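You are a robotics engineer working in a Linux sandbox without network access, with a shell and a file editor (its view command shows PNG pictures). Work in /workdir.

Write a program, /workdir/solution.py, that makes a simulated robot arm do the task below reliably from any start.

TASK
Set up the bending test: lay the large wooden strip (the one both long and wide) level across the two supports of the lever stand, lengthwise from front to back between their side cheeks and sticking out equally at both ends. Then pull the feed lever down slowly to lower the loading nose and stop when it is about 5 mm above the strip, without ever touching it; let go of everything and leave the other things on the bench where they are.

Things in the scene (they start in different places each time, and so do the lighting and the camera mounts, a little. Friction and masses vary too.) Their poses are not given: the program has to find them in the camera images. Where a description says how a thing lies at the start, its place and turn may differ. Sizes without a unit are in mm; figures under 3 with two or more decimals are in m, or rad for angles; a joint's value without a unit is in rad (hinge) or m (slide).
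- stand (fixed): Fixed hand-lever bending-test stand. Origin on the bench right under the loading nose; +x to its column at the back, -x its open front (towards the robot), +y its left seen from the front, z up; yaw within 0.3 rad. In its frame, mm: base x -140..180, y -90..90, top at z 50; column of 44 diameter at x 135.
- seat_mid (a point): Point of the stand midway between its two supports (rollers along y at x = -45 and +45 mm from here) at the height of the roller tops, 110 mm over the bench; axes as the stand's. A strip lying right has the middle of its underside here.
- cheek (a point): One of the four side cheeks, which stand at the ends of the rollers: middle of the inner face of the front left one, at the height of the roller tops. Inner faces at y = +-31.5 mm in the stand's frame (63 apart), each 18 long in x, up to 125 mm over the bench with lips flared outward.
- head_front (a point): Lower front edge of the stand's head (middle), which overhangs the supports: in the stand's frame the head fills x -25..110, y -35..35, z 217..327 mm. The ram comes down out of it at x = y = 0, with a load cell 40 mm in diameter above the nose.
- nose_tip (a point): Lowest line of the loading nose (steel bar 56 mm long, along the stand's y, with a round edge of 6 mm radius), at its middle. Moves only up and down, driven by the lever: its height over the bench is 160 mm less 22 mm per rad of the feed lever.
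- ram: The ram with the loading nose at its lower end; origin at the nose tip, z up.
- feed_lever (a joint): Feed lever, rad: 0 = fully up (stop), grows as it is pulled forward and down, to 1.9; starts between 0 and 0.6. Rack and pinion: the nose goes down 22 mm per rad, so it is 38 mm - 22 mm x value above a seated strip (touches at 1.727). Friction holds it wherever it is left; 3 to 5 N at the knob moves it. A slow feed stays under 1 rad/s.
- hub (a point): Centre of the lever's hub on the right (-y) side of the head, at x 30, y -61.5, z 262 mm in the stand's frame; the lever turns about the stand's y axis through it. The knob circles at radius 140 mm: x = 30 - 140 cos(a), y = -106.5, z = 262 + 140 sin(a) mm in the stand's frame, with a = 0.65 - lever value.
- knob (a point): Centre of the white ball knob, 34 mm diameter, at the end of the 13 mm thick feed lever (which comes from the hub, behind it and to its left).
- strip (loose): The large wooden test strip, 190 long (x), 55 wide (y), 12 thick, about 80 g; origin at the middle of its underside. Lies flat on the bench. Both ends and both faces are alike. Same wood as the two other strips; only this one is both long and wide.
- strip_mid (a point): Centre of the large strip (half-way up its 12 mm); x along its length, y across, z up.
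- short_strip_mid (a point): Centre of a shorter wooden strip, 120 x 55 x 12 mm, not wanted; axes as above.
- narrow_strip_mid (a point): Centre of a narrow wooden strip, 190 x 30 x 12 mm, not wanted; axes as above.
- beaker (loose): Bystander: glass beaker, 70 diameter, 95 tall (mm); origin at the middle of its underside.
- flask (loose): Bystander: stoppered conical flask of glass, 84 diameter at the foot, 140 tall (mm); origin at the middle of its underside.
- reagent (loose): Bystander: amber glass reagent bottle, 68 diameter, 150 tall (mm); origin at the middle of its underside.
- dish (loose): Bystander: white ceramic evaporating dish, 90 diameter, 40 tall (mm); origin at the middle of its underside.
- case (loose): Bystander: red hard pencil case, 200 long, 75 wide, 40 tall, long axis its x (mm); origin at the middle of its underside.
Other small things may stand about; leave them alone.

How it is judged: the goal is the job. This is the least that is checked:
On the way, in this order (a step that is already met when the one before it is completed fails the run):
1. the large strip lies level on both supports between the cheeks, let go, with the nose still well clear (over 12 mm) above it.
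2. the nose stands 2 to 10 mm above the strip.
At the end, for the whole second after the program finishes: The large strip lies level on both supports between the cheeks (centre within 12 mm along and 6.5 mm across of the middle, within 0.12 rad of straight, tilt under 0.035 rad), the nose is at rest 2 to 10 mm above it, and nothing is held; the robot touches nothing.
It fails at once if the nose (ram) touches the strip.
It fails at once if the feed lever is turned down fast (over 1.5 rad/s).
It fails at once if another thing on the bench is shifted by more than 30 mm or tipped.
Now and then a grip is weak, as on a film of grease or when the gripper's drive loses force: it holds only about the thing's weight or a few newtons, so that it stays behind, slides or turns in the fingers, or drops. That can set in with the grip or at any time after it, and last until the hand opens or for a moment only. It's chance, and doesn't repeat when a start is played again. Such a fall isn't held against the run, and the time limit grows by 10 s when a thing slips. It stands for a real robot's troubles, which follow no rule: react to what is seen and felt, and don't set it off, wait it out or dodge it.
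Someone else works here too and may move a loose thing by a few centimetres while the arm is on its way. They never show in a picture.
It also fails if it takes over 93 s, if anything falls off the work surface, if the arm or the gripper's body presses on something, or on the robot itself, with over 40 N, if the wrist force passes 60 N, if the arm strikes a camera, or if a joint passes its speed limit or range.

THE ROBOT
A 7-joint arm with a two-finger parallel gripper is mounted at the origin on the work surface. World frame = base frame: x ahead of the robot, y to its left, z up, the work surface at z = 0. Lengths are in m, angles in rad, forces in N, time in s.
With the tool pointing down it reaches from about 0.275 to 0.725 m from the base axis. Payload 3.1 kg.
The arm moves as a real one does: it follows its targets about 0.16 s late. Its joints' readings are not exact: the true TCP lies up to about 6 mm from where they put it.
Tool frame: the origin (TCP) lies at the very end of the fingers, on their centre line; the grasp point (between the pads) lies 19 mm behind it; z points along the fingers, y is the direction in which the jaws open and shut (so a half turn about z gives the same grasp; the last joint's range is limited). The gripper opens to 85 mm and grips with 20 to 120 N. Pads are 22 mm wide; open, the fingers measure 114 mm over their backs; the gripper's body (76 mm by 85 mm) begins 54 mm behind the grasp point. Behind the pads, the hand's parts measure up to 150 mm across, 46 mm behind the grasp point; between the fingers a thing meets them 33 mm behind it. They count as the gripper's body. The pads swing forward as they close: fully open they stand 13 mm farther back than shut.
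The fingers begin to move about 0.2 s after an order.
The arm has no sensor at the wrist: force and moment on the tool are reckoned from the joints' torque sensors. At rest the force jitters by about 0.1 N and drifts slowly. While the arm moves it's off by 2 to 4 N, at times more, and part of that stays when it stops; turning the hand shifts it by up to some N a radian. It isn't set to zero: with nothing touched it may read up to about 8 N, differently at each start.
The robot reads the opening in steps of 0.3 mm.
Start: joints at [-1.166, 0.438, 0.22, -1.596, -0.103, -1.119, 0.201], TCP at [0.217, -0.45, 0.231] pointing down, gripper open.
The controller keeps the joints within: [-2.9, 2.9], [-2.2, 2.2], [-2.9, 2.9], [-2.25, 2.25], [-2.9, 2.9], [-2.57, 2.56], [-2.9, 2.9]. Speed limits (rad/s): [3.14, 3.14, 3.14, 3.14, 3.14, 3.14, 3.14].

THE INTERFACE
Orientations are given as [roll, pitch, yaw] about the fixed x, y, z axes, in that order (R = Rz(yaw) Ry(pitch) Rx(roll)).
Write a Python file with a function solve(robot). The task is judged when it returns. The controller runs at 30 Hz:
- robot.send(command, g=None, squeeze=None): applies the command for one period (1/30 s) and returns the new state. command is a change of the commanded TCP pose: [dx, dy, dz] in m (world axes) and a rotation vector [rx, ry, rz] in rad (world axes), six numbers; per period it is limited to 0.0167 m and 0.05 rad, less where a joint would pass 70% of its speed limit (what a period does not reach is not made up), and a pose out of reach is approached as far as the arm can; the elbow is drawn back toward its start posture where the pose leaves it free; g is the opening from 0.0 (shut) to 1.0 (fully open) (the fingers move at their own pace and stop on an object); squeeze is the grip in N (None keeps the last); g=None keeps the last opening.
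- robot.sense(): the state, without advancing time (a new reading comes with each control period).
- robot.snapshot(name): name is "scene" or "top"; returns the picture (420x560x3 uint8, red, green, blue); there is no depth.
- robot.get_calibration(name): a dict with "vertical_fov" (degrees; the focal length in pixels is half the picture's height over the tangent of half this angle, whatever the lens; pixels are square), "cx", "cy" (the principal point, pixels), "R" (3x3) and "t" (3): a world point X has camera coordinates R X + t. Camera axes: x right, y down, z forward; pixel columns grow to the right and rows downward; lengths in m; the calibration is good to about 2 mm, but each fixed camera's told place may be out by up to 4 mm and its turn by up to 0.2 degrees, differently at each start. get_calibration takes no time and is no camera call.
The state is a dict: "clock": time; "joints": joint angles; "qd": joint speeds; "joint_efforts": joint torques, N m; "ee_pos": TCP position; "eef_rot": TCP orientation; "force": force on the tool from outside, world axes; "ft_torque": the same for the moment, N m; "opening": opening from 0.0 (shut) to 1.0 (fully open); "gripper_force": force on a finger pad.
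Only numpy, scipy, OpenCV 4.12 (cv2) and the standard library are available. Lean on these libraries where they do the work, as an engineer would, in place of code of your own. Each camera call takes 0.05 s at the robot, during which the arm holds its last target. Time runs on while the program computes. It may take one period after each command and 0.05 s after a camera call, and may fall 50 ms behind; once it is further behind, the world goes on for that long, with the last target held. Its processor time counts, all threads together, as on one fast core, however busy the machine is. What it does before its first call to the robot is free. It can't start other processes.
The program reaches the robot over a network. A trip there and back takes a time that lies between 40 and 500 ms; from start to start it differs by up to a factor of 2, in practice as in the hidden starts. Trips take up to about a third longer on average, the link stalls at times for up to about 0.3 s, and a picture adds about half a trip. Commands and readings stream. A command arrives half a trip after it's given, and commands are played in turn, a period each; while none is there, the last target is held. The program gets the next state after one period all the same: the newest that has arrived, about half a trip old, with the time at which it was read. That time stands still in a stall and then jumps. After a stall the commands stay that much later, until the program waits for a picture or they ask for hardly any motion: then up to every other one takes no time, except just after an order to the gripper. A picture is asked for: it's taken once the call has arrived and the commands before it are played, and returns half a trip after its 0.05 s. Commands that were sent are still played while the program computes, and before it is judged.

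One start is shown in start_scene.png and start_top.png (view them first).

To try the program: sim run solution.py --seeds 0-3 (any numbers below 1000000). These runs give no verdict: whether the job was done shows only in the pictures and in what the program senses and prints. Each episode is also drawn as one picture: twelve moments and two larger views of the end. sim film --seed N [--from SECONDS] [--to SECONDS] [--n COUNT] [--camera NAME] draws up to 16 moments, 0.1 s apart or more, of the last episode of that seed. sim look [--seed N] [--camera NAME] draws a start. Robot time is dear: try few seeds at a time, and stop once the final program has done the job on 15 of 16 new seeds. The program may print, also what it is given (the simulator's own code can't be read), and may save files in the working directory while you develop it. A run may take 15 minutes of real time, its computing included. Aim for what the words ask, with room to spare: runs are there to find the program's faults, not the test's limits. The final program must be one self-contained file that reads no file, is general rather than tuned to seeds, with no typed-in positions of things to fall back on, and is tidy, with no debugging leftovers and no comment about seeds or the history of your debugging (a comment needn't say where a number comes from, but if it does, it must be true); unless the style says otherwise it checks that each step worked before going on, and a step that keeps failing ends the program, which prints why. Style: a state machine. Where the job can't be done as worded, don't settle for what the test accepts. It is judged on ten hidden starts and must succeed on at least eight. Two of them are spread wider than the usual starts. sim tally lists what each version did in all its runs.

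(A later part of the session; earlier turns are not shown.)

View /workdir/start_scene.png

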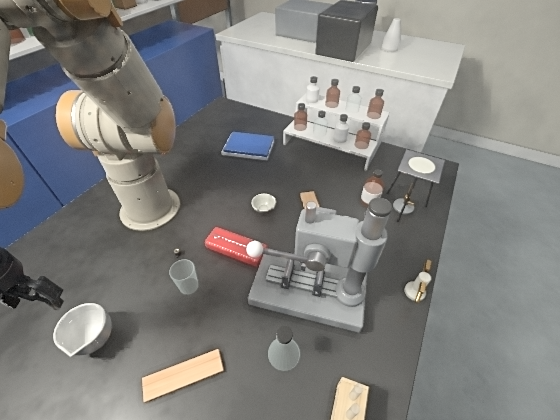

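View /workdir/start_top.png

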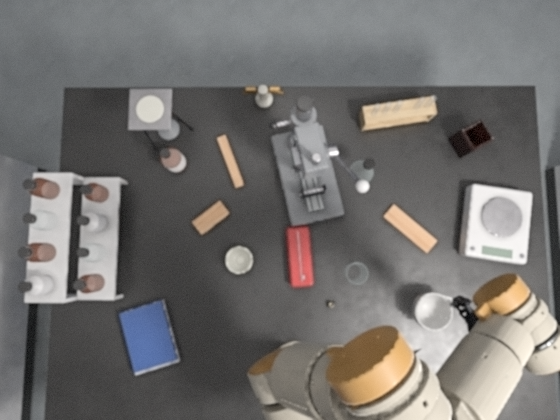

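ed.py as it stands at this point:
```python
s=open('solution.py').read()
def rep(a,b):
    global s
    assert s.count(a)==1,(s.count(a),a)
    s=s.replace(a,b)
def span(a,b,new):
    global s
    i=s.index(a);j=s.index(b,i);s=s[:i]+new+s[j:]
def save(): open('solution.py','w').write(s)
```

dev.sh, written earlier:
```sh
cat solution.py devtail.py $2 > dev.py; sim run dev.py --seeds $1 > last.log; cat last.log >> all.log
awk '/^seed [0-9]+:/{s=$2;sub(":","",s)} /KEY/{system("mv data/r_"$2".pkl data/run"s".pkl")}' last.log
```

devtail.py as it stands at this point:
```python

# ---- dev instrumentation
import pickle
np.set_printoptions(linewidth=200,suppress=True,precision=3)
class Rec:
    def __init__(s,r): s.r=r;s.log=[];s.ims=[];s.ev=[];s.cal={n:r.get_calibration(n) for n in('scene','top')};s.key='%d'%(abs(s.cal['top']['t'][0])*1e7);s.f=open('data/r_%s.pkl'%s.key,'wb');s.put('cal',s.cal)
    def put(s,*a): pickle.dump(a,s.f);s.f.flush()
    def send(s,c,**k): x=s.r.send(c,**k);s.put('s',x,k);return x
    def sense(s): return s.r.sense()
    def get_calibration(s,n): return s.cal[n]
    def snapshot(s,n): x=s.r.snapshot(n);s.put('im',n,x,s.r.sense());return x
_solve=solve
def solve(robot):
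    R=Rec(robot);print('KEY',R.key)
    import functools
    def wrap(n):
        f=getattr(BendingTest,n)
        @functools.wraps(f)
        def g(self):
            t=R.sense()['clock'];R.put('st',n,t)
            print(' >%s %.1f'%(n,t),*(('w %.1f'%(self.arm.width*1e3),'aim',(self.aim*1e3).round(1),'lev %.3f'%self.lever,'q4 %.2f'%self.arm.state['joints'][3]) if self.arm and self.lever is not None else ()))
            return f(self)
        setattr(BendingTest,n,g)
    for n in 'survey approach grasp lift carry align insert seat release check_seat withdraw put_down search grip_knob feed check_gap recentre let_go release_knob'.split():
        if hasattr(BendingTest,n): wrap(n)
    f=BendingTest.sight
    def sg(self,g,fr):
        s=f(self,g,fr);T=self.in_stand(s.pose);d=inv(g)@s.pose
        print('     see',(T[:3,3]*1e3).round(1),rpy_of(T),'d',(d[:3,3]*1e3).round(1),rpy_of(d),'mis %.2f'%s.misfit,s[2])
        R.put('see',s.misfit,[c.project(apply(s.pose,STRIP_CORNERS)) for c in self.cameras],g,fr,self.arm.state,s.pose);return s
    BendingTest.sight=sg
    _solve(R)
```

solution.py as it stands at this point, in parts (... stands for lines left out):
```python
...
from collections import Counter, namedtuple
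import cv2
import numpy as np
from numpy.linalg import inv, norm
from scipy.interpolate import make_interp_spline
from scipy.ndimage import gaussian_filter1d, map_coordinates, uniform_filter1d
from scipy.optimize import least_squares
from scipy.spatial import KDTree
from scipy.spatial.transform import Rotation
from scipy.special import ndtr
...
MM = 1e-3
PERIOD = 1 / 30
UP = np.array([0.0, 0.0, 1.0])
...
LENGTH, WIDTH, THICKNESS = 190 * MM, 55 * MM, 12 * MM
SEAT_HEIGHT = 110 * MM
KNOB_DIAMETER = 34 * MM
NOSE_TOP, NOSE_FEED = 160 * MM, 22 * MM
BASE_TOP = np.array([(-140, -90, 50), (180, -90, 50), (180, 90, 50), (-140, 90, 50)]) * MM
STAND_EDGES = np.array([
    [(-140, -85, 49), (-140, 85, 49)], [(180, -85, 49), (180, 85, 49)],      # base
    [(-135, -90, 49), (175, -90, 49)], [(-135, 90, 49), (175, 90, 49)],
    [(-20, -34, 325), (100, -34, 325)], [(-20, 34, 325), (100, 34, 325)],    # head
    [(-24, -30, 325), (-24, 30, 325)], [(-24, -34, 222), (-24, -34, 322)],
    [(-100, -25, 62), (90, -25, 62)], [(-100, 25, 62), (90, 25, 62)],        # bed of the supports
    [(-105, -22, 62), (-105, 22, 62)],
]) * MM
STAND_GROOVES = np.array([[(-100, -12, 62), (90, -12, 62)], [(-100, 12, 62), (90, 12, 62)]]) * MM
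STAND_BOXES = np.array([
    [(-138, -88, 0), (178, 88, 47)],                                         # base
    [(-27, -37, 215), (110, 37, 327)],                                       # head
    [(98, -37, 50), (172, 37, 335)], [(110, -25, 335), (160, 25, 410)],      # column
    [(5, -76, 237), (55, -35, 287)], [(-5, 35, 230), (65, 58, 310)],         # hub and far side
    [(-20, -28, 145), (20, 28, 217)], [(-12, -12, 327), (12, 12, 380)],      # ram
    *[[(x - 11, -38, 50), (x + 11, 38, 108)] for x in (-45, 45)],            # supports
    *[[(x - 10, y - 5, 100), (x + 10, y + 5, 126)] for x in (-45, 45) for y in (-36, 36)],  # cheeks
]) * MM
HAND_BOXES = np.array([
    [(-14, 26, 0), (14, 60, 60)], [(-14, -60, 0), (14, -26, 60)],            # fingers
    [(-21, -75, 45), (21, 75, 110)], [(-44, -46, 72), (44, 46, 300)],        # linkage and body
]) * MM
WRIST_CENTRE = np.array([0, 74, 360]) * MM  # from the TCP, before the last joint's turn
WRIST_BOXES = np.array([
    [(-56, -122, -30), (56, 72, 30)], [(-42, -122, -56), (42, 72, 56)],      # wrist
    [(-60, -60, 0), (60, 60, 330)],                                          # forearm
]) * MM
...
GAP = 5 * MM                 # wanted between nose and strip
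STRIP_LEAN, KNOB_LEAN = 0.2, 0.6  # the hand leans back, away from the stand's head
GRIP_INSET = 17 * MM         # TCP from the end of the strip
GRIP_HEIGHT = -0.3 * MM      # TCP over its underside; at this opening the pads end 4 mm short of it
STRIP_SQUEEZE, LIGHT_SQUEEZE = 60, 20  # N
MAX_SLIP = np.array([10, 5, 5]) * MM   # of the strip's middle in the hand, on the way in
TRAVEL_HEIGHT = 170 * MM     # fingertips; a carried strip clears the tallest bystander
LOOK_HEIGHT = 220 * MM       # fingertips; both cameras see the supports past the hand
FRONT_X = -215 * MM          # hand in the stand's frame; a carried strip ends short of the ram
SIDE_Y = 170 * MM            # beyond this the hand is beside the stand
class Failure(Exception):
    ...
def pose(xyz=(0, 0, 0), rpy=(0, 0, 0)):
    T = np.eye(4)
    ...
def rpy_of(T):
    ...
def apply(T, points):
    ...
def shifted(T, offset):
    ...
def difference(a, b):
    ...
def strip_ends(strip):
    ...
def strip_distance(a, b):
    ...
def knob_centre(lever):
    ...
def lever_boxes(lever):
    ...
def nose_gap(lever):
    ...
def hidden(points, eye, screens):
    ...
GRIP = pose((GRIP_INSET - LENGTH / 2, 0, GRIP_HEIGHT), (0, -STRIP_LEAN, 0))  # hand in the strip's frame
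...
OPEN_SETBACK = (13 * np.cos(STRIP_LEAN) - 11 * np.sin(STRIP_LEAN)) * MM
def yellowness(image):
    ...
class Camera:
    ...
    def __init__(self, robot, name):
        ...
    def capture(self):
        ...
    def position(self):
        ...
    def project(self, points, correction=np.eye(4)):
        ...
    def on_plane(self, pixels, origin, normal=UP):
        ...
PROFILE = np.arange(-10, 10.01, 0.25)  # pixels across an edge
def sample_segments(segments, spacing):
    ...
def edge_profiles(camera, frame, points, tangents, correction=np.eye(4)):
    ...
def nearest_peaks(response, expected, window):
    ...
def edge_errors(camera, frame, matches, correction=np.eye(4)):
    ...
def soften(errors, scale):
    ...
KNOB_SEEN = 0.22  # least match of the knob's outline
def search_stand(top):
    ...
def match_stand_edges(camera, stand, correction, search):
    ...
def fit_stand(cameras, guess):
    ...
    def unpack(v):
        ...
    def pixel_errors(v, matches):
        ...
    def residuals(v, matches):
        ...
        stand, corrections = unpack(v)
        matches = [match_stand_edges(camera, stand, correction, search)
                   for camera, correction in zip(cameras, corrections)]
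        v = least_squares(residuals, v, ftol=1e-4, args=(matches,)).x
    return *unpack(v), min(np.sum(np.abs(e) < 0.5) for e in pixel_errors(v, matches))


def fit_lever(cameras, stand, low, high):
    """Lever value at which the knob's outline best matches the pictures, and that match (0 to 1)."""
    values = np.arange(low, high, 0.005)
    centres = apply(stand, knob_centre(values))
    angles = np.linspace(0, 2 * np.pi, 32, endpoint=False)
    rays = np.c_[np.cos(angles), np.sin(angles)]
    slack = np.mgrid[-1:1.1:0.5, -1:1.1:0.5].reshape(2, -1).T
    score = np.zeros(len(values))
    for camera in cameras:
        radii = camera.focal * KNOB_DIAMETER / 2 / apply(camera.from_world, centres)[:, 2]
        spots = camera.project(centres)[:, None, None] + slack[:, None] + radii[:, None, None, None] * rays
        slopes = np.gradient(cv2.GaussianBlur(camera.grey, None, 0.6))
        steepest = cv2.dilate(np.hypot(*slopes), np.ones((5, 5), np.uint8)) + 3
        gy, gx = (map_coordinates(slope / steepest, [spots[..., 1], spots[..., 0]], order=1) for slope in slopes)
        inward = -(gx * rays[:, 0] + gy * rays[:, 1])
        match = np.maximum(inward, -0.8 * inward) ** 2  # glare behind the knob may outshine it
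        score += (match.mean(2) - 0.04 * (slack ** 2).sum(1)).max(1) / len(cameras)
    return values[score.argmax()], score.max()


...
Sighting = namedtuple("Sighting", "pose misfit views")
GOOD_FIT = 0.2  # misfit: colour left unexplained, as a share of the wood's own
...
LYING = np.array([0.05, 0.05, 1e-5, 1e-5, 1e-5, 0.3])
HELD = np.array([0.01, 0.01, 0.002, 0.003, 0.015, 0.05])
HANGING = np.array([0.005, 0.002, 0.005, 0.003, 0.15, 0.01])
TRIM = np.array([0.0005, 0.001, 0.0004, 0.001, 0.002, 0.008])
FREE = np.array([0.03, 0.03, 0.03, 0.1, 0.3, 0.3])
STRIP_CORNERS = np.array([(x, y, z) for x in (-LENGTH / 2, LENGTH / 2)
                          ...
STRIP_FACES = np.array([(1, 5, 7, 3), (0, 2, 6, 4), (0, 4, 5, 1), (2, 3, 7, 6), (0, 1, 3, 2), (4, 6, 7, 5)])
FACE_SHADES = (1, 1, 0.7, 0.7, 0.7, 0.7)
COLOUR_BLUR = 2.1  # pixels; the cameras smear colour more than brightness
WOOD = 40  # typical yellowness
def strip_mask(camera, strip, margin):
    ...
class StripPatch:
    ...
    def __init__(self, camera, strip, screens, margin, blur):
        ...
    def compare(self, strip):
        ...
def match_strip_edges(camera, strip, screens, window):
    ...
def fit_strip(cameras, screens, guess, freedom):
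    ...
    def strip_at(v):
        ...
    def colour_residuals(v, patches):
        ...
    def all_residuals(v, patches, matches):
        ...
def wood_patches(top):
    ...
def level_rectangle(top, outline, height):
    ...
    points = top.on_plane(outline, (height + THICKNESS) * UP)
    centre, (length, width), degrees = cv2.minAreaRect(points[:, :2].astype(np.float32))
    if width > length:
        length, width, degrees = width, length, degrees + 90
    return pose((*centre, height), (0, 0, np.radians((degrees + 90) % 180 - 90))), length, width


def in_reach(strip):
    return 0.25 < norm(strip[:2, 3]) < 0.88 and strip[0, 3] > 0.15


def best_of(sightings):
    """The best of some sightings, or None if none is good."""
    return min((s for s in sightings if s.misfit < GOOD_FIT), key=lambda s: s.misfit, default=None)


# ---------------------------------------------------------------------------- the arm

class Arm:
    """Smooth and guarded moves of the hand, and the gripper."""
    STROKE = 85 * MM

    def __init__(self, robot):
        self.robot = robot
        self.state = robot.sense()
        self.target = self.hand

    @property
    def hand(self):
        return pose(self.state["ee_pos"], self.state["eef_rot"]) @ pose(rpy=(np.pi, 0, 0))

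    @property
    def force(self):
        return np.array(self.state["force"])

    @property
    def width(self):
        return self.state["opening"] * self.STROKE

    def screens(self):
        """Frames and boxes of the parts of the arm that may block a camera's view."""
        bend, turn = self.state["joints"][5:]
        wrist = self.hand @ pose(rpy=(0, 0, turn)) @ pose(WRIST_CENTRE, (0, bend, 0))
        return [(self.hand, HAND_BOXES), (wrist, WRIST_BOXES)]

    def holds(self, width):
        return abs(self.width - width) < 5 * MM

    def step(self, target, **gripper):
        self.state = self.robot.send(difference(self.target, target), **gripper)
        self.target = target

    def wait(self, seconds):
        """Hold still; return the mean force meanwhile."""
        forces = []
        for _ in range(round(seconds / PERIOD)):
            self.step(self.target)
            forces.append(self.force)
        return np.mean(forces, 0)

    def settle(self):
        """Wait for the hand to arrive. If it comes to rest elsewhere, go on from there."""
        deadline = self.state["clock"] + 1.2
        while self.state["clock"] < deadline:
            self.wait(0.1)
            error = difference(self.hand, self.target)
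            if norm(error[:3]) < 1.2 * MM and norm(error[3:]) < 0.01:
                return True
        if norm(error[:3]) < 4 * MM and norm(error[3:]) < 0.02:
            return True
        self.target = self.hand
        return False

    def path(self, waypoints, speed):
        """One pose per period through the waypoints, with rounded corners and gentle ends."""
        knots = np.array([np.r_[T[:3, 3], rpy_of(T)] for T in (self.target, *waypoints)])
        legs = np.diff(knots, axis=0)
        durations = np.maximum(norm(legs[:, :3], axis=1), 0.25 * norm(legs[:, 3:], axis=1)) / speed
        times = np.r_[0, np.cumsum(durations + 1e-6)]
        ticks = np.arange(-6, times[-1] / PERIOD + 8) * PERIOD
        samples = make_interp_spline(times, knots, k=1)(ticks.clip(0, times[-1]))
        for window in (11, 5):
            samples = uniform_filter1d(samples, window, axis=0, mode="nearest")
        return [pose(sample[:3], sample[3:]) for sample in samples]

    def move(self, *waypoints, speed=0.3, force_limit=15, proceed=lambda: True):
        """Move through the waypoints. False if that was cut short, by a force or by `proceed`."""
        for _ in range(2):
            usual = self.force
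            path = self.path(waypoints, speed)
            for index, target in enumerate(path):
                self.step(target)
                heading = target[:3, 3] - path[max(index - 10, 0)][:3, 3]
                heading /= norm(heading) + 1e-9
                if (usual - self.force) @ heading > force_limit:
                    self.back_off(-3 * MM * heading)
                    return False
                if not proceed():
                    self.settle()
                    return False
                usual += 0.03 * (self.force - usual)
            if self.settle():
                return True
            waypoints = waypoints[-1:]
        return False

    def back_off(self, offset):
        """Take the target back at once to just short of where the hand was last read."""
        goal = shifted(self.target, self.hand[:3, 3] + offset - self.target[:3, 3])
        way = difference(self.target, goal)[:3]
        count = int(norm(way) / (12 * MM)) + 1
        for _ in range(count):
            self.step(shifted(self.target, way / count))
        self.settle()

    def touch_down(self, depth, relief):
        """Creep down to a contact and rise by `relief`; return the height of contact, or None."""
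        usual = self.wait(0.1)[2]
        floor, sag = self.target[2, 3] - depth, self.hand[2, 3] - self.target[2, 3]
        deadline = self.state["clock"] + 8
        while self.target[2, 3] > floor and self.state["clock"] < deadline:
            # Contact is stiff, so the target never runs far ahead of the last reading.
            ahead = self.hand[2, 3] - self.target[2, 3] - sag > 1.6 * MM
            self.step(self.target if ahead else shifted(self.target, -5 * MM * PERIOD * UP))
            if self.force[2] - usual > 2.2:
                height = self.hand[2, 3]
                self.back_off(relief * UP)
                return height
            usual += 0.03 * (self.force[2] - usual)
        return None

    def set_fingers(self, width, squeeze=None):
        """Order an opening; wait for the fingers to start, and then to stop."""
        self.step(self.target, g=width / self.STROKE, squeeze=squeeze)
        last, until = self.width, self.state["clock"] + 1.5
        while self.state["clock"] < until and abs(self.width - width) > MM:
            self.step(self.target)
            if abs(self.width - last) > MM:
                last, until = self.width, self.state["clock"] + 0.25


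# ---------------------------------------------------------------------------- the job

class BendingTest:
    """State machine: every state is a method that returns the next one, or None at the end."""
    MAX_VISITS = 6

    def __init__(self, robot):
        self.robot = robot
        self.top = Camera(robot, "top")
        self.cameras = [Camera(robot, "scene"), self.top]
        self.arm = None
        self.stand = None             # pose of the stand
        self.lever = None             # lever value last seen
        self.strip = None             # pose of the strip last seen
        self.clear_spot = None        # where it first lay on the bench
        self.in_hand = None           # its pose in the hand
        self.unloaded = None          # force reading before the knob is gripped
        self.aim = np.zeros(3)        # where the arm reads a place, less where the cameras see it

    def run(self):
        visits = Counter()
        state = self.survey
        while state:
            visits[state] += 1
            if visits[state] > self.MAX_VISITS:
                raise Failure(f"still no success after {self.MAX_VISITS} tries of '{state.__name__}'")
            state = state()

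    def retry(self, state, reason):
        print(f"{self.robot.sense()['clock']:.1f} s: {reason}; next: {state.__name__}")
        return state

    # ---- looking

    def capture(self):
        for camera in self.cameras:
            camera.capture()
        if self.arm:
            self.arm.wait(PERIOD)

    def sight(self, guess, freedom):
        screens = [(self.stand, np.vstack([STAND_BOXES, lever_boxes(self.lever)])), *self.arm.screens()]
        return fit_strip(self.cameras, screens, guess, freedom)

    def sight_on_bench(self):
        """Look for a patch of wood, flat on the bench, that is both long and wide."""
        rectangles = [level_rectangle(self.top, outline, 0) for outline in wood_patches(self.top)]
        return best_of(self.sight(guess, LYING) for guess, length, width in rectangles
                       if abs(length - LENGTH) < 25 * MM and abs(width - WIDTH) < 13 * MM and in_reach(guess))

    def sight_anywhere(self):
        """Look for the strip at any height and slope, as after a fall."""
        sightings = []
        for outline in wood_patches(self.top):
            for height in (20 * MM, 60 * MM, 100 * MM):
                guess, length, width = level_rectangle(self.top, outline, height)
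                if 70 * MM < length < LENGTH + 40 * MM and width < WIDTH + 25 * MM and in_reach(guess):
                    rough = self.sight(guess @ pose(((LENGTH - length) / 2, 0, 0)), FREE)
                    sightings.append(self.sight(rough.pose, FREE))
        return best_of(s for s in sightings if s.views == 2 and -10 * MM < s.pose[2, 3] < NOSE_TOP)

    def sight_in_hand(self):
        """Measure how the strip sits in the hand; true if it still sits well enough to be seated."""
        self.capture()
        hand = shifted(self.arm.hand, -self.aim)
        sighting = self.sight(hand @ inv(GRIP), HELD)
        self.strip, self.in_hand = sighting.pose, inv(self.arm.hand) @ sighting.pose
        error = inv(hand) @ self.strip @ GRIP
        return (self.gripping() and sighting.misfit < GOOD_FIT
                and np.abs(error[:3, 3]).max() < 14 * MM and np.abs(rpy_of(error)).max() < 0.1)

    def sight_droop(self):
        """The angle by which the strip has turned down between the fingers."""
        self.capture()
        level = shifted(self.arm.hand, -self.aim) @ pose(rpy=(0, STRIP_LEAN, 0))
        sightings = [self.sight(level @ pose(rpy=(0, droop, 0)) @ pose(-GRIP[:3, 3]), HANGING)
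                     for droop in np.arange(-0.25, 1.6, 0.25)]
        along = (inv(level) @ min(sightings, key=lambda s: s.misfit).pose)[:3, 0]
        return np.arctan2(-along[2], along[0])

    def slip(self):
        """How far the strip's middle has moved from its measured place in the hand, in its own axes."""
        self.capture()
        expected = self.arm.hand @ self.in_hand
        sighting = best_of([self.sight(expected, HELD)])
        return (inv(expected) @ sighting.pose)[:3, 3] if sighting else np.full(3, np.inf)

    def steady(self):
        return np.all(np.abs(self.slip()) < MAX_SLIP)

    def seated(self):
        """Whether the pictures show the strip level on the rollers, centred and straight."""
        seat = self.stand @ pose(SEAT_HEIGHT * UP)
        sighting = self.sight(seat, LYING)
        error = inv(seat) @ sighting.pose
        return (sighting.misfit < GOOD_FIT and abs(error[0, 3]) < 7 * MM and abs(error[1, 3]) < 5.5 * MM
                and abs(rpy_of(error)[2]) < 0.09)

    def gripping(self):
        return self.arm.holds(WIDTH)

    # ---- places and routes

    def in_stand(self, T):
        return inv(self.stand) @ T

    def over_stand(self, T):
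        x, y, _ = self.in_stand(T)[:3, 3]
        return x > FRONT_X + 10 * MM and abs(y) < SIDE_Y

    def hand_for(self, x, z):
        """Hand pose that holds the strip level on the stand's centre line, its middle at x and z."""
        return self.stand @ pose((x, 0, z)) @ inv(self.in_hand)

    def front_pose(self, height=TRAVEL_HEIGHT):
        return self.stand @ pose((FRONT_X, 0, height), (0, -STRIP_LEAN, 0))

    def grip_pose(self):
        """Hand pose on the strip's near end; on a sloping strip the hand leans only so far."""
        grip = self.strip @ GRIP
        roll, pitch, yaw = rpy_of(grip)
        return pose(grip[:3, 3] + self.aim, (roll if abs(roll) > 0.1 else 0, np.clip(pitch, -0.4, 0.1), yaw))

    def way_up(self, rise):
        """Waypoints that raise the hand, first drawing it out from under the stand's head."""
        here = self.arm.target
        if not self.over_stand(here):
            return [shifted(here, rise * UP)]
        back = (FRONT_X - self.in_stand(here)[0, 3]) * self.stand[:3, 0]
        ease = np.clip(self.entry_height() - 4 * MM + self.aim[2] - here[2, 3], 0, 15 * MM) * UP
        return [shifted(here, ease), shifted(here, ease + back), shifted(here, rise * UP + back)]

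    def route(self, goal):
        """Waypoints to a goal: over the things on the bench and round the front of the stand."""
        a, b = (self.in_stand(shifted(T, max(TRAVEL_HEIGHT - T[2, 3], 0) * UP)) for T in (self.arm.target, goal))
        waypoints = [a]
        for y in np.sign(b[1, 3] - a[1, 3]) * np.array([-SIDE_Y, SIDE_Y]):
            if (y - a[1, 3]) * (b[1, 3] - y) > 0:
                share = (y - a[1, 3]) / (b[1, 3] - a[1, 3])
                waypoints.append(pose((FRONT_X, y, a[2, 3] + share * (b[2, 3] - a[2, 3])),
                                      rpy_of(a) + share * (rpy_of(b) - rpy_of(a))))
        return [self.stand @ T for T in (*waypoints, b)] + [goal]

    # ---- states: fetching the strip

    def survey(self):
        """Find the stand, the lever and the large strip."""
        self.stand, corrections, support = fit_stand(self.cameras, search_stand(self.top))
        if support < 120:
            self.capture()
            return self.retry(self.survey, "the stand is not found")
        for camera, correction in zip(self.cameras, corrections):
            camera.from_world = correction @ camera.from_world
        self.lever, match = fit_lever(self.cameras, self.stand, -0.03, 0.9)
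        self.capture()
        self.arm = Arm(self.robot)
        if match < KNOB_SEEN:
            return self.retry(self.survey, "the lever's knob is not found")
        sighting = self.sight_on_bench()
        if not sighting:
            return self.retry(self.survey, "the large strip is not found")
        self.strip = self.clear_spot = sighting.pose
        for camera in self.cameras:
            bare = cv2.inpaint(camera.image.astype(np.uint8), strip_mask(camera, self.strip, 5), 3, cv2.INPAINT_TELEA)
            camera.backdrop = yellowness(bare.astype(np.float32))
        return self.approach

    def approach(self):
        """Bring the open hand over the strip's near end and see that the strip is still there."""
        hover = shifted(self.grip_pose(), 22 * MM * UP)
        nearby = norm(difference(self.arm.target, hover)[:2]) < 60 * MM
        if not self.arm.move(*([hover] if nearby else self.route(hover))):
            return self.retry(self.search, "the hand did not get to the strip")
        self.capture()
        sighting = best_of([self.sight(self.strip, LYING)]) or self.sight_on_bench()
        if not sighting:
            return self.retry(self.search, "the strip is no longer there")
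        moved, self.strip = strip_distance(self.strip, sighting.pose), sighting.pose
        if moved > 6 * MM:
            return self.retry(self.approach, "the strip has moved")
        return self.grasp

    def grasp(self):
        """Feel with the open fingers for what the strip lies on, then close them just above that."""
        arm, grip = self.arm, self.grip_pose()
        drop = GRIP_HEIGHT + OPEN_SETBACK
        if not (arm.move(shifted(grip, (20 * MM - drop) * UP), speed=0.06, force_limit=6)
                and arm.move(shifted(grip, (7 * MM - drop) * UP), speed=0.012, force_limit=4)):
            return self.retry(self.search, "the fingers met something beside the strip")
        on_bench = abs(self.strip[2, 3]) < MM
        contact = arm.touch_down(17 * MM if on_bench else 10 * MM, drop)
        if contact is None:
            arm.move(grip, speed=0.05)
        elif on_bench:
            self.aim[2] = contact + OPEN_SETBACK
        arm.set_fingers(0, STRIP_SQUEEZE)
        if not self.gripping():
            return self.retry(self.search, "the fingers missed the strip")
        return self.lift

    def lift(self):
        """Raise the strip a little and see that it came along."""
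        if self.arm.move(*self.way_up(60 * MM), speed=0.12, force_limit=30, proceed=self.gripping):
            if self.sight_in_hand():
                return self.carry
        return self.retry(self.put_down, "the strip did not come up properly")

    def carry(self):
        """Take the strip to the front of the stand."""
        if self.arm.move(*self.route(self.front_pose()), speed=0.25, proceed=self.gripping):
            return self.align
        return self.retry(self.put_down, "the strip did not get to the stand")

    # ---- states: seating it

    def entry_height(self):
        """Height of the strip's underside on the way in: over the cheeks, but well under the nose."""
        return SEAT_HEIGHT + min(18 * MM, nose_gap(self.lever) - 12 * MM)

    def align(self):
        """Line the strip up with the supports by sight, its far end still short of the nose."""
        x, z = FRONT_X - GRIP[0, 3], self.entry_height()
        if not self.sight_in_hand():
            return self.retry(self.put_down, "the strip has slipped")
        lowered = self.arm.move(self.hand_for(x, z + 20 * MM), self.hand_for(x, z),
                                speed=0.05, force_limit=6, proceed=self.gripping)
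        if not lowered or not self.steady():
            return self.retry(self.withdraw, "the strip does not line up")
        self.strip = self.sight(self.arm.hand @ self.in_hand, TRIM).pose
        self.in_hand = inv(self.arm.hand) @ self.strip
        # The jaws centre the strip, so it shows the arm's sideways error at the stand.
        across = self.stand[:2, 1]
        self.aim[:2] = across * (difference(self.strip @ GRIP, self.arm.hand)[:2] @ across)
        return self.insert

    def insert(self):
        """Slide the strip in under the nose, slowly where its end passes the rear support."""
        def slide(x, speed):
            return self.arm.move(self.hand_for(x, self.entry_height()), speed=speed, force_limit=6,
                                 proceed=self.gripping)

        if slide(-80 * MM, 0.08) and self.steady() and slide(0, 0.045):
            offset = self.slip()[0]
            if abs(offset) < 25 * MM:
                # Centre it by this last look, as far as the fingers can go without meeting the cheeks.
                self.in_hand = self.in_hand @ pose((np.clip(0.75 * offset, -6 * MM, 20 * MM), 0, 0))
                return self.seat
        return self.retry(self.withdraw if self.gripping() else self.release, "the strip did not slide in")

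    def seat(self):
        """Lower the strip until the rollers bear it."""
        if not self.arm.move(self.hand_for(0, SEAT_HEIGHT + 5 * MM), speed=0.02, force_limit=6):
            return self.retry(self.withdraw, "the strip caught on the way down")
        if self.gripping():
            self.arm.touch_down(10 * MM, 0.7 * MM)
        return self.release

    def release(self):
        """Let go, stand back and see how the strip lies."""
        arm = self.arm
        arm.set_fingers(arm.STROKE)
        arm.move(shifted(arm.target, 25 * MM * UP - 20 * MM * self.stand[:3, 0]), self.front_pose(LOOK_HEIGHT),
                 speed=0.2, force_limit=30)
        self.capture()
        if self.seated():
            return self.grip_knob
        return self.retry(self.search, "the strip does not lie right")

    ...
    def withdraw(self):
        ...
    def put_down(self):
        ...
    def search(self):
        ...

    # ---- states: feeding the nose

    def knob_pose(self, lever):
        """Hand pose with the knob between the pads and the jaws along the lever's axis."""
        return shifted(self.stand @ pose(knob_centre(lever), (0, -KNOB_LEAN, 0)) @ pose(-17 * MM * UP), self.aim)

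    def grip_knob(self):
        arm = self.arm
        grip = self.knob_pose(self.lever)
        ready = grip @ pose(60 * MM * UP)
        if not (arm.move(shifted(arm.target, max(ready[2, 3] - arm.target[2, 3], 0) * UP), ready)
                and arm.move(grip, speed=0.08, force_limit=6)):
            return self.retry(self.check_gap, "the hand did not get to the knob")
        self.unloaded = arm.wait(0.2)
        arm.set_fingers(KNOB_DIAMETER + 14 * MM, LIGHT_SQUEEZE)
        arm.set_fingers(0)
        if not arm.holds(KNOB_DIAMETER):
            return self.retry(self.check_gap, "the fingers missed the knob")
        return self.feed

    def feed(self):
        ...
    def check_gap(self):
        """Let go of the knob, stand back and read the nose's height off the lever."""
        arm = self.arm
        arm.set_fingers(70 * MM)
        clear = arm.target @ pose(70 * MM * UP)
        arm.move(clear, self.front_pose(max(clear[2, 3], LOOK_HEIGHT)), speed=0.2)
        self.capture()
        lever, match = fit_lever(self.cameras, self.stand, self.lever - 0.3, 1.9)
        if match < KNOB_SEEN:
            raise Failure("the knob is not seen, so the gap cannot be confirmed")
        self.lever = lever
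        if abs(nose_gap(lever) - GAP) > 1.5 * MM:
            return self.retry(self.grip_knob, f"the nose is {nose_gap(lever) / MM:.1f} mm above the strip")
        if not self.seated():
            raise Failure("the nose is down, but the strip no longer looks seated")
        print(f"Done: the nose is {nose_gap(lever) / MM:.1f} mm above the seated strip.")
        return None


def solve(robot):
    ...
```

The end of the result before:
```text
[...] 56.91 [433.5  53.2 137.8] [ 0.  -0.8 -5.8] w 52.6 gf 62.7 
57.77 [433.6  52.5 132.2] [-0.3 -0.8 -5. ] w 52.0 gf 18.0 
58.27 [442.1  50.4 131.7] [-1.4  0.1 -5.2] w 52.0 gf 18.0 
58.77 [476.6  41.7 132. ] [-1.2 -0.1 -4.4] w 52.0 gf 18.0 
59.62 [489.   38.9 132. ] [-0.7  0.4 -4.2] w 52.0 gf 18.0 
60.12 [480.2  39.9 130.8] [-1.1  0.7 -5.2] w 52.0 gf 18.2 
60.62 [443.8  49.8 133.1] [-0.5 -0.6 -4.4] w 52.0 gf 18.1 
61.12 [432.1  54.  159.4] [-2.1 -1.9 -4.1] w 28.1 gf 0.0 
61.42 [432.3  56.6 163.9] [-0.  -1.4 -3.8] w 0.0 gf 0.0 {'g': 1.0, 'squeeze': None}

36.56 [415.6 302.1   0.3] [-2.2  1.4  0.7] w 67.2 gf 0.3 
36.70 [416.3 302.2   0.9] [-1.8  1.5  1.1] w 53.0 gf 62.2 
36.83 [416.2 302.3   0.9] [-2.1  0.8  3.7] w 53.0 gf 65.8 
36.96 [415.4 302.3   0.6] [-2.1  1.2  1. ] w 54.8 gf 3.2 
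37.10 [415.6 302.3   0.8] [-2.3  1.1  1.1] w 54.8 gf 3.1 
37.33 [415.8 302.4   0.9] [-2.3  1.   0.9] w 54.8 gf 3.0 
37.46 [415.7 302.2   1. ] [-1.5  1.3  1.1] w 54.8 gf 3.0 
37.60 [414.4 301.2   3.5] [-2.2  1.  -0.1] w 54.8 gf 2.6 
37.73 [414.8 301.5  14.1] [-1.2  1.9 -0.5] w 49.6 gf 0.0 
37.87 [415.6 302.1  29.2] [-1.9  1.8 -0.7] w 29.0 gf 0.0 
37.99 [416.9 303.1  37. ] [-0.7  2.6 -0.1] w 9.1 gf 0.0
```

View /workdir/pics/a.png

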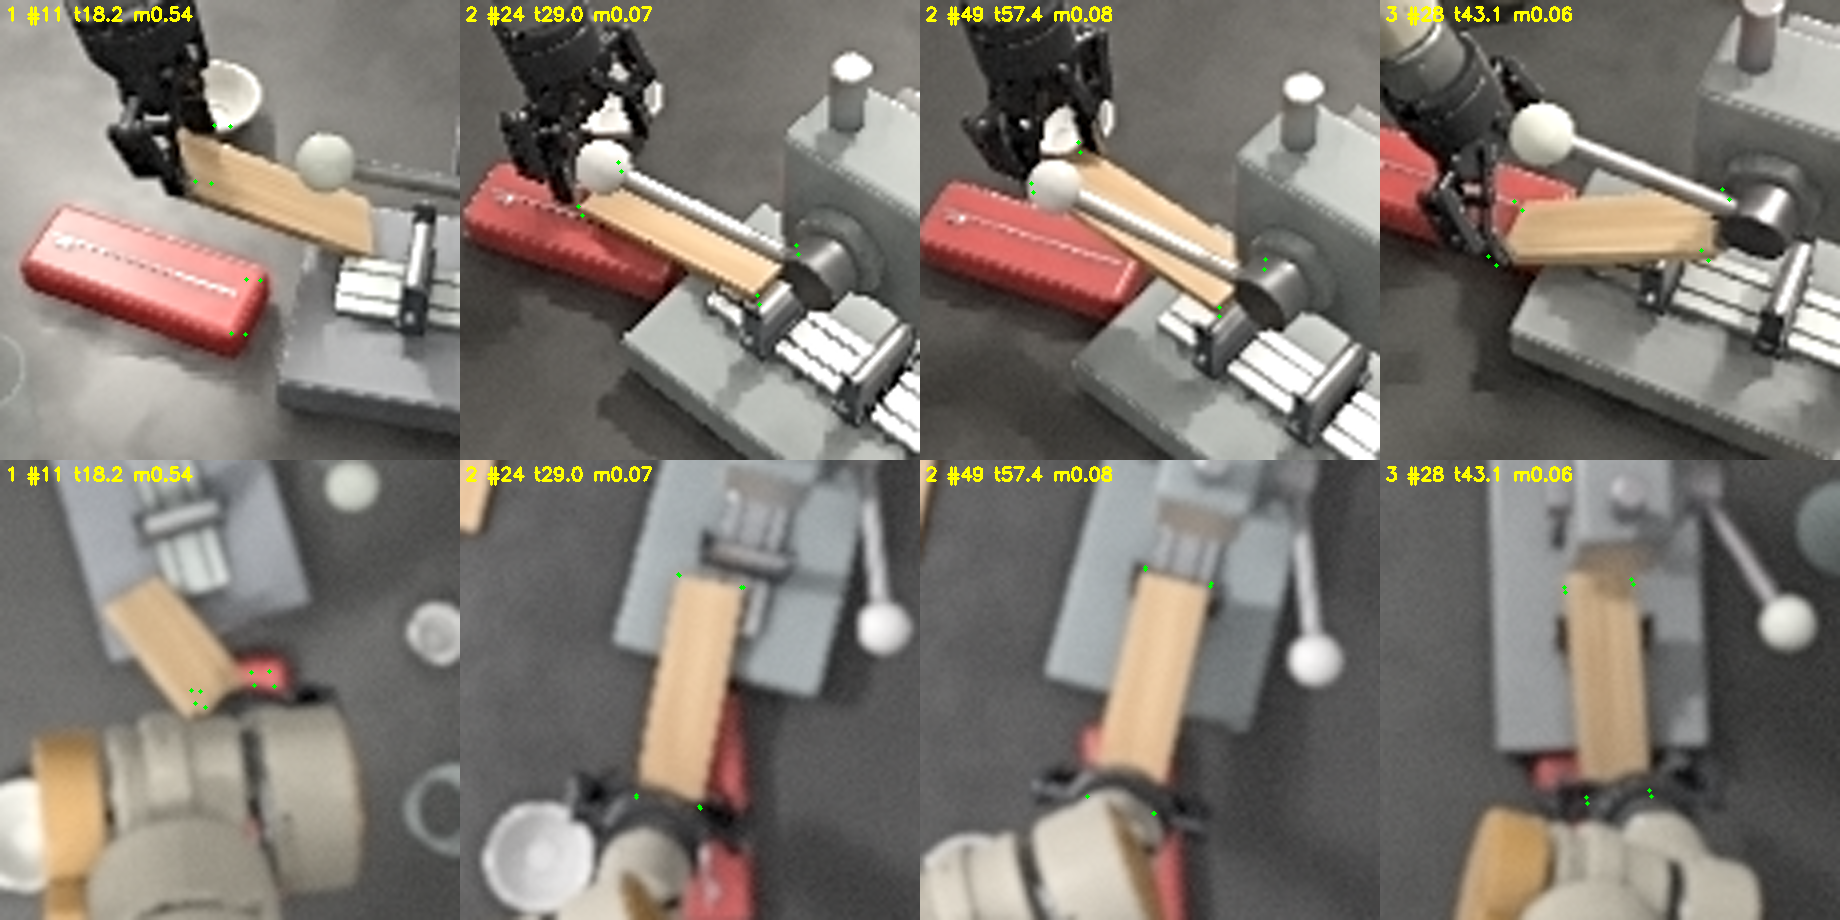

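```bash
cd /workdir; python - <<'E'
from ed import *
rep("""        return self.arm.holds(WIDTH)
""","""        return self.arm.holds(WIDTH)

    def firm(self):
        return self.gripping() and self.arm.state["gripper_force"] > STRIP_SQUEEZE / 2
""")
span("        moved, self.strip =","    # ---- states: seating it",'''        moved = strip_distance(self.strip, sighting.pose)
        if not on_bench(sighting.pose) and moved < 15 * MM:
            return self.grasp  # off the bench, the earlier and unobstructed look is the better one
        self.strip = sighting.pose
        if moved > 6 * MM:
            return self.retry(self.approach, "the strip has moved")
        return self.grasp

    def grasp(self):
        """Feel with the open fingers for what the strip lies on, and stop just above that."""
        arm, grip = self.arm, self.grip_pose()
        drop = GRIP_HEIGHT + OPEN_SETBACK
        height_known = on_bench(self.strip) and norm(grip[:2, 3] - self.felt_at) < 100 * MM
        low = grip if height_known else shifted(grip, (7 * MM - drop) * UP)
        if not (arm.move(shifted(grip, (20 * MM - drop) * UP), speed=0.06, force_limit=6)
                and arm.move(low, speed=0.012, force_limit=4)):
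            return self.retry(self.search, "the fingers met something beside the strip")
        if not height_known:
            contact = arm.touch_down(17 * MM if on_bench(self.strip) else 8 * MM, drop)
            if contact is None:
                arm.move(grip, speed=0.05)
            elif on_bench(self.strip):
                self.aim[2], self.felt_at = contact + OPEN_SETBACK, grip[:2, 3]
        return self.close

    def close(self):
        """Close the fingers on the strip's sides and feel whether they hold it."""
        self.arm.set_fingers(0, STRIP_SQUEEZE)
        if not self.gripping():
            return self.retry(self.search, "the fingers missed the strip")
        if not self.firm():
            self.arm.set_fingers(self.arm.STROKE)
            return self.retry(self.close, "the grip is weak")
        return self.lift

    def lift(self):
        """Raise the strip a little and see that it came along."""
        if self.arm.move(*self.way_up(60 * MM), speed=0.12, force_limit=30, proceed=self.firm):
            if self.sight_in_hand():
                return self.carry
        return self.retry(self.put_down, "the strip did not come up properly")

    def carry(self):
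        """Take the strip to the front of the stand."""
        if self.arm.move(*self.route(self.front_pose()), speed=0.25, proceed=self.firm):
            return self.align
        if self.firm() and self.sight_in_hand():
            return self.retry(self.carry, "the carry was interrupted")
        return self.retry(self.put_down, "the grip gave way")

''')
import ed
ed.s=ed.s.replace("self.grasp","self.straddle").replace("def grasp(","def straddle(")
rep("def in_reach","def on_bench(strip):\n    return abs(strip[2, 3]) < MM\n\n\ndef in_reach")
rep("        self.unloaded = None ","        self.felt_at = np.full(2, np.inf)  # where the fingers last felt the bench\n        self.unloaded = None ")
span("        def slide(x, speed)","            offset = self.slip()",'''        def slide(x, speed):
            return self.arm.move(self.hand_for(x, height), speed=speed, force_limit=6, proceed=self.gripping)

        halfway, height = -80 * MM, self.entry_height()
        on_course = slide(halfway, 0.08)
        if on_course and not self.steady():
            height -= 4 * MM  # a strip measured here is known less well: keep further from the nose
            on_course = self.sight_in_hand() and slide(halfway, 0.05)
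        if on_course and slide(0, 0.045):
''')
rep("""self.retry(self.withdraw, "the strip caught""","""self.retry(self.withdraw if self.firm() else self.release, "the strip caught""")
rep("""        if not self.sight_in_hand():
            return self.retry(self.put_down, "the strip has slipped")""","""        if not (self.sight_in_hand() and self.firm()):
            return self.retry(self.put_down, "the strip is no longer held well")""")
rep("""        if self.seated():
            return self.grip_knob""","""        self.read_lever()
        if self.seated():
            return self.grip_knob""")
rep("    def seated(self)",'''    def read_lever(self, highest=0.9):
        """Update the lever's value from the pictures; false if its knob is not seen."""
        lever, match = fit_lever(self.cameras, self.stand, highest)
        if match > KNOB_SEEN:
            self.lever = lever
        return match > KNOB_SEEN

    def seated(self)''')
rep("def fit_lever(cameras, stand, low, high):","def fit_lever(cameras, stand, highest):")
rep("np.arange(low, high, 0.005)","np.arange(0, highest, 0.005)")
rep("        self.lever, match = fit_lever(self.cameras, self.stand, -0.03, 0.9)\n","")
rep("""        if match < KNOB_SEEN:
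            return self.retry""","""        if not self.read_lever():
            return self.retry""")
span("        lever, match = fit_lever(self.cameras, self.stand, self.lever","        return None\n\n\ndef solve",'''        if not self.read_lever(highest=1.9):
            raise Failure("the knob is not seen, so the gap cannot be confirmed")
        gap = nose_gap(self.lever)
        if abs(gap - GAP) > 1.5 * MM:
            return self.retry(self.grip_knob, f"the nose is {gap / MM:.1f} mm above the strip")
        if not self.seated():
            raise Failure("the nose is down, but the strip no longer looks seated")
        print(f"Done: the nose is {gap / MM:.1f} mm above the seated strip.")
''')
rep("""    def grip_knob(self):
""",'''    def grip_knob(self):
        """Take the knob lightly from the front, so that it can turn between the pads."""
''')
rep("""        return best_of(s for s in sightings if s.views == 2 and -10 * MM < s.pose[2, 3] < NOSE_TOP)""","""        best = best_of(s for s in sightings if s.views == 2 and -10 * MM < s.pose[2, 3] < NOSE_TOP)
        if best and strip_ends(best.pose)[:, 2].max() < 8 * MM:
            return self.sight(pose((*best.pose[:2, 3], 0), (0, 0, rpy_of(best.pose)[2])), LYING)
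        return best""")
save()
E
sed -i "s/approach grasp lift/approach straddle close lift/" devtail.py
sed -i "s/^PLAN=.*/PLAN={'576267':('insert',.9,'drop'),'550056':('feed',2.5,'knob'),'293627':('insert',3.6,'drop')}/" inj.py
sh dev.sh 2-4 inj.py; grep -v "  see" last.log | cut -c1-190
```

```text
seed 2: ran (72.6 s, 3.77 s of it while the program computed)
  peaks (forces smoothed over 0.04 s; joint_speed as a share of its limit): {'wrist_N': 15.56, 'joint_speed': 0.38}; upsets: ['strip was moved 19 mm at 4.4 s']
  printed:
    KEY 293627
     >survey 0.4
     >approach 1.1 w 85.0 aim [0. 0. 0.] lev 0.355 q4 -1.60
    7.4 s: the strip has moved; next: approach
     >approach 7.4 w 85.0 aim [0. 0. 0.] lev 0.355 q4 -1.48
     >straddle 8.6 w 85.0 aim [0. 0. 0.] lev 0.355 q4 -1.44
     >close 13.4 w 85.0 aim [0.  0.  1.1] lev 0.355 q4 -1.39
     >lift 14.3 w 53.0 aim [0.  0.  1.1] lev 0.355 q4 -1.39
     >carry 15.8 w 53.0 aim [0.  0.  1.1] lev 0.355 q4 -1.38
     >align 19.3 w 53.0 aim [0.  0.  1.1] lev 0.355 q4 -2.06
     >insert 22.1 w 53.0 aim [-1.2 -4.8  1.1] lev 0.355 q4 -2.11
    INJECT drop 25.7083
     >seat 26.8 w 35.7 aim [-1.2 -4.8  1.1] lev 0.355 q4 -1.72
     >release 28.0 w -0.0 aim [-1.2 -4.8  1.1] lev 0.355 q4 -1.73
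    31.2 s: the strip does not lie right; next: search
     >search 31.2 w 85.0 aim [-1.2 -4.8  1.1] lev 0.360 q4 -1.98
     >approach 34.6 w 85.0 aim [-1.2 -4.8  1.1] lev 0.360 q4 -1.98
     >straddle 36.5 w 85.0 aim [-1.2 -4.8  1.1] lev 0.360 q4 -1.92
     >close 41.9 w 85.0 aim [-1.2 -4.8  1.1] lev 0.360 q4 -1.89
     >lift 42.8 w 52.0 aim [-1.2 -4.8  1.1] lev 0.360 q4 -1.89
     >carry 45.6 w 51.7 aim [-1.2 -4.8  1.1] lev 0.360 q4 -2.15
     >align 47.0 w 51.7 aim [-1.2 -4.8  1.1] lev 0.360 q4 -1.95
     >insert 49.4 w 51.7 aim [-1.  -4.1  1.1] lev 0.360 q4 -2.03
     >seat 53.8 w 51.7 aim [-1.  -4.1  1.1] lev 0.360 q4 -1.70
     >release 56.2 w 51.7 aim [-1.  -4.1  1.1] lev 0.360 q4 -1.72
     >grip_knob 59.0 w 85.0 aim [-1.  -4.1  1.1] lev 0.360 q4 -1.98
     >feed 64.3 w 32.4 aim [-1.  -4.1  1.1] lev 0.360 q4 -2.07
     >check_gap 68.2 w 32.4 aim [-1.  -4.1  1.1] lev 0.360 q4 -2.03
    Done: the nose is 5.3 mm above the seated strip.
seed 3: ran (90.13 s, 6.88 s of it while the program computed)
  peaks (forces smoothed over 0.04 s; joint_speed as a share of its limit): {'wrist_N': 13.39, 'joint_speed': 0.44}; upsets: ['strip was moved 25 mm at 2.2 s']
  printed:
    KEY 576267
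     >survey 0.3
     >approach 1.1 w 85.0 aim [0. 0. 0.] lev 0.050 q4 -1.60
    6.2 s: the strip has moved; next: approach
     >approach 6.2 w 85.0 aim [0. 0. 0.] lev 0.050 q4 -1.49
     >straddle 7.5 w 85.0 aim [0. 0. 0.] lev 0.050 q4 -1.57
     >close 12.3 w 85.0 aim [0. 0. 1.] lev 0.050 q4 -1.54
     >lift 13.1 w 53.0 aim [0. 0. 1.] lev 0.050 q4 -1.54
     >carry 15.4 w 53.0 aim [0. 0. 1.] lev 0.050 q4 -1.53
     >align 18.2 w 53.0 aim [0. 0. 1.] lev 0.050 q4 -1.99
     >insert 20.8 w 53.0 aim [ 0.1 -2.1  1. ] lev 0.050 q4 -2.02
    INJECT drop 21.7167
    23.3 s: the strip did not slide in; next: release
     >release 23.3 w 0.0 aim [ 0.1 -2.1  1. ] lev 0.050 q4 -1.86
    26.1 s: the strip does not lie right; next: search
     >search 26.1 w 85.0 aim [ 0.1 -2.1  1. ] lev 0.050 q4 -1.92
     >approach 31.1 w 85.0 aim [ 0.1 -2.1  1. ] lev 0.050 q4 -1.92
     >straddle 33.3 w 85.0 aim [ 0.1 -2.1  1. ] lev 0.050 q4 -2.14
     >close 38.6 w 85.0 aim [ 0.1 -2.1  1. ] lev 0.050 q4 -2.12
     >lift 39.4 w 52.6 aim [ 0.1 -2.1  1. ] lev 0.050 q4 -2.12
    41.9 s: the strip did not come up properly; next: put_down
     >put_down 41.9 w 52.6 aim [ 0.1 -2.1  1. ] lev 0.050 q4 -2.19
     >search 48.3 w 52.6 aim [ 0.1 -2.1  1. ] lev 0.050 q4 -1.43
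     >approach 50.8 w 85.0 aim [ 0.1 -2.1  1. ] lev 0.050 q4 -1.43
     >straddle 52.1 w 85.0 aim [ 0.1 -2.1  1. ] lev 0.050 q4 -1.44
     >close 54.5 w 85.0 aim [ 0.1 -2.1  1. ] lev 0.050 q4 -1.44
     >lift 55.2 w 53.0 aim [ 0.1 -2.1  1. ] lev 0.050 q4 -1.44
     >carry 57.3 w 53.0 aim [ 0.1 -2.1  1. ] lev 0.050 q4 -1.44
     >align 60.3 w 53.0 aim [ 0.1 -2.1  1. ] lev 0.050 q4 -1.99
     >insert 62.8 w 53.0 aim [ 0.1 -2.6  1. ] lev 0.050 q4 -2.02
     >seat 68.0 w 53.0 aim [ 0.1 -2.6  1. ] lev 0.050 q4 -1.61
     >release 70.5 w 53.0 aim [ 0.1 -2.6  1. ] lev 0.050 q4 -1.63
     >grip_knob 73.4 w 85.0 aim [ 0.1 -2.6  1. ] lev 0.050 q4 -1.93
     >feed 79.0 w 32.4 aim [ 0.1 -2.6  1. ] lev 0.050 q4 -1.69
     >check_gap 84.8 w 32.4 aim [ 0.1 -2.6  1. ] lev 0.050 q4 -1.85
    Done: the nose is 5.2 mm above the seated strip.
seed 4: ran (58.65 s, 1.59 s of it while the program computed)
  peaks (forces smoothed over 0.04 s; joint_speed as a share of its limit): {'wrist_N': 17.27, 'joint_speed': 0.46}
  printed:
    KEY 550056
     >survey 0.3
     >approach 1.1 w 85.0 aim [0. 0. 0.] lev 0.345 q4 -1.60
     >straddle 6.5 w 85.0 aim [0. 0. 0.] lev 0.345 q4 -1.61
     >close 11.2 w 85.0 aim [0.  0.  0.9] lev 0.345 q4 -1.58
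     >lift 12.0 w 53.0 aim [0.  0.  0.9] lev 0.345 q4 -1.58
     >carry 14.3 w 53.0 aim [0.  0.  0.9] lev 0.345 q4 -1.57
     >align 18.0 w 53.0 aim [0.  0.  0.9] lev 0.345 q4 -1.97
     >insert 20.6 w 53.0 aim [-0.1 -0.3  0.9] lev 0.345 q4 -2.01
     >seat 26.0 w 53.0 aim [-0.1 -0.3  0.9] lev 0.345 q4 -1.64
     >release 29.9 w 53.0 aim [-0.1 -0.3  0.9] lev 0.345 q4 -1.65
     >grip_knob 32.5 w 85.0 aim [-0.1 -0.3  0.9] lev 0.360 q4 -1.93
     >feed 38.0 w 32.4 aim [-0.1 -0.3  0.9] lev 0.360 q4 -2.01
    INJECT knob 40.5
     >check_gap 42.8 w 31.2 aim [-0.1 -0.3  0.9] lev 0.360 q4 -1.96
    46.5 s: the nose is 9.5 mm above the strip; next: grip_knob
     >grip_knob 46.5 w 69.9 aim [-0.1 -0.3  0.9] lev 1.295 q4 -1.82
     >feed 51.3 w 32.4 aim [-0.1 -0.3  0.9] lev 1.295 q4 -1.98
     >check_gap 53.6 w 32.4 aim [-0.1 -0.3  0.9] lev 1.295 q4 -1.93
    Done: the nose is 4.7 mm above the seated strip.
seed 2 drawn, picture: /workdir/pics/film_40_2.png
seed 3 drawn, picture: /workdir/pics/film_40_3.png
seed 4 drawn, picture: /workdir/pics/film_40_4.png
3 run
```

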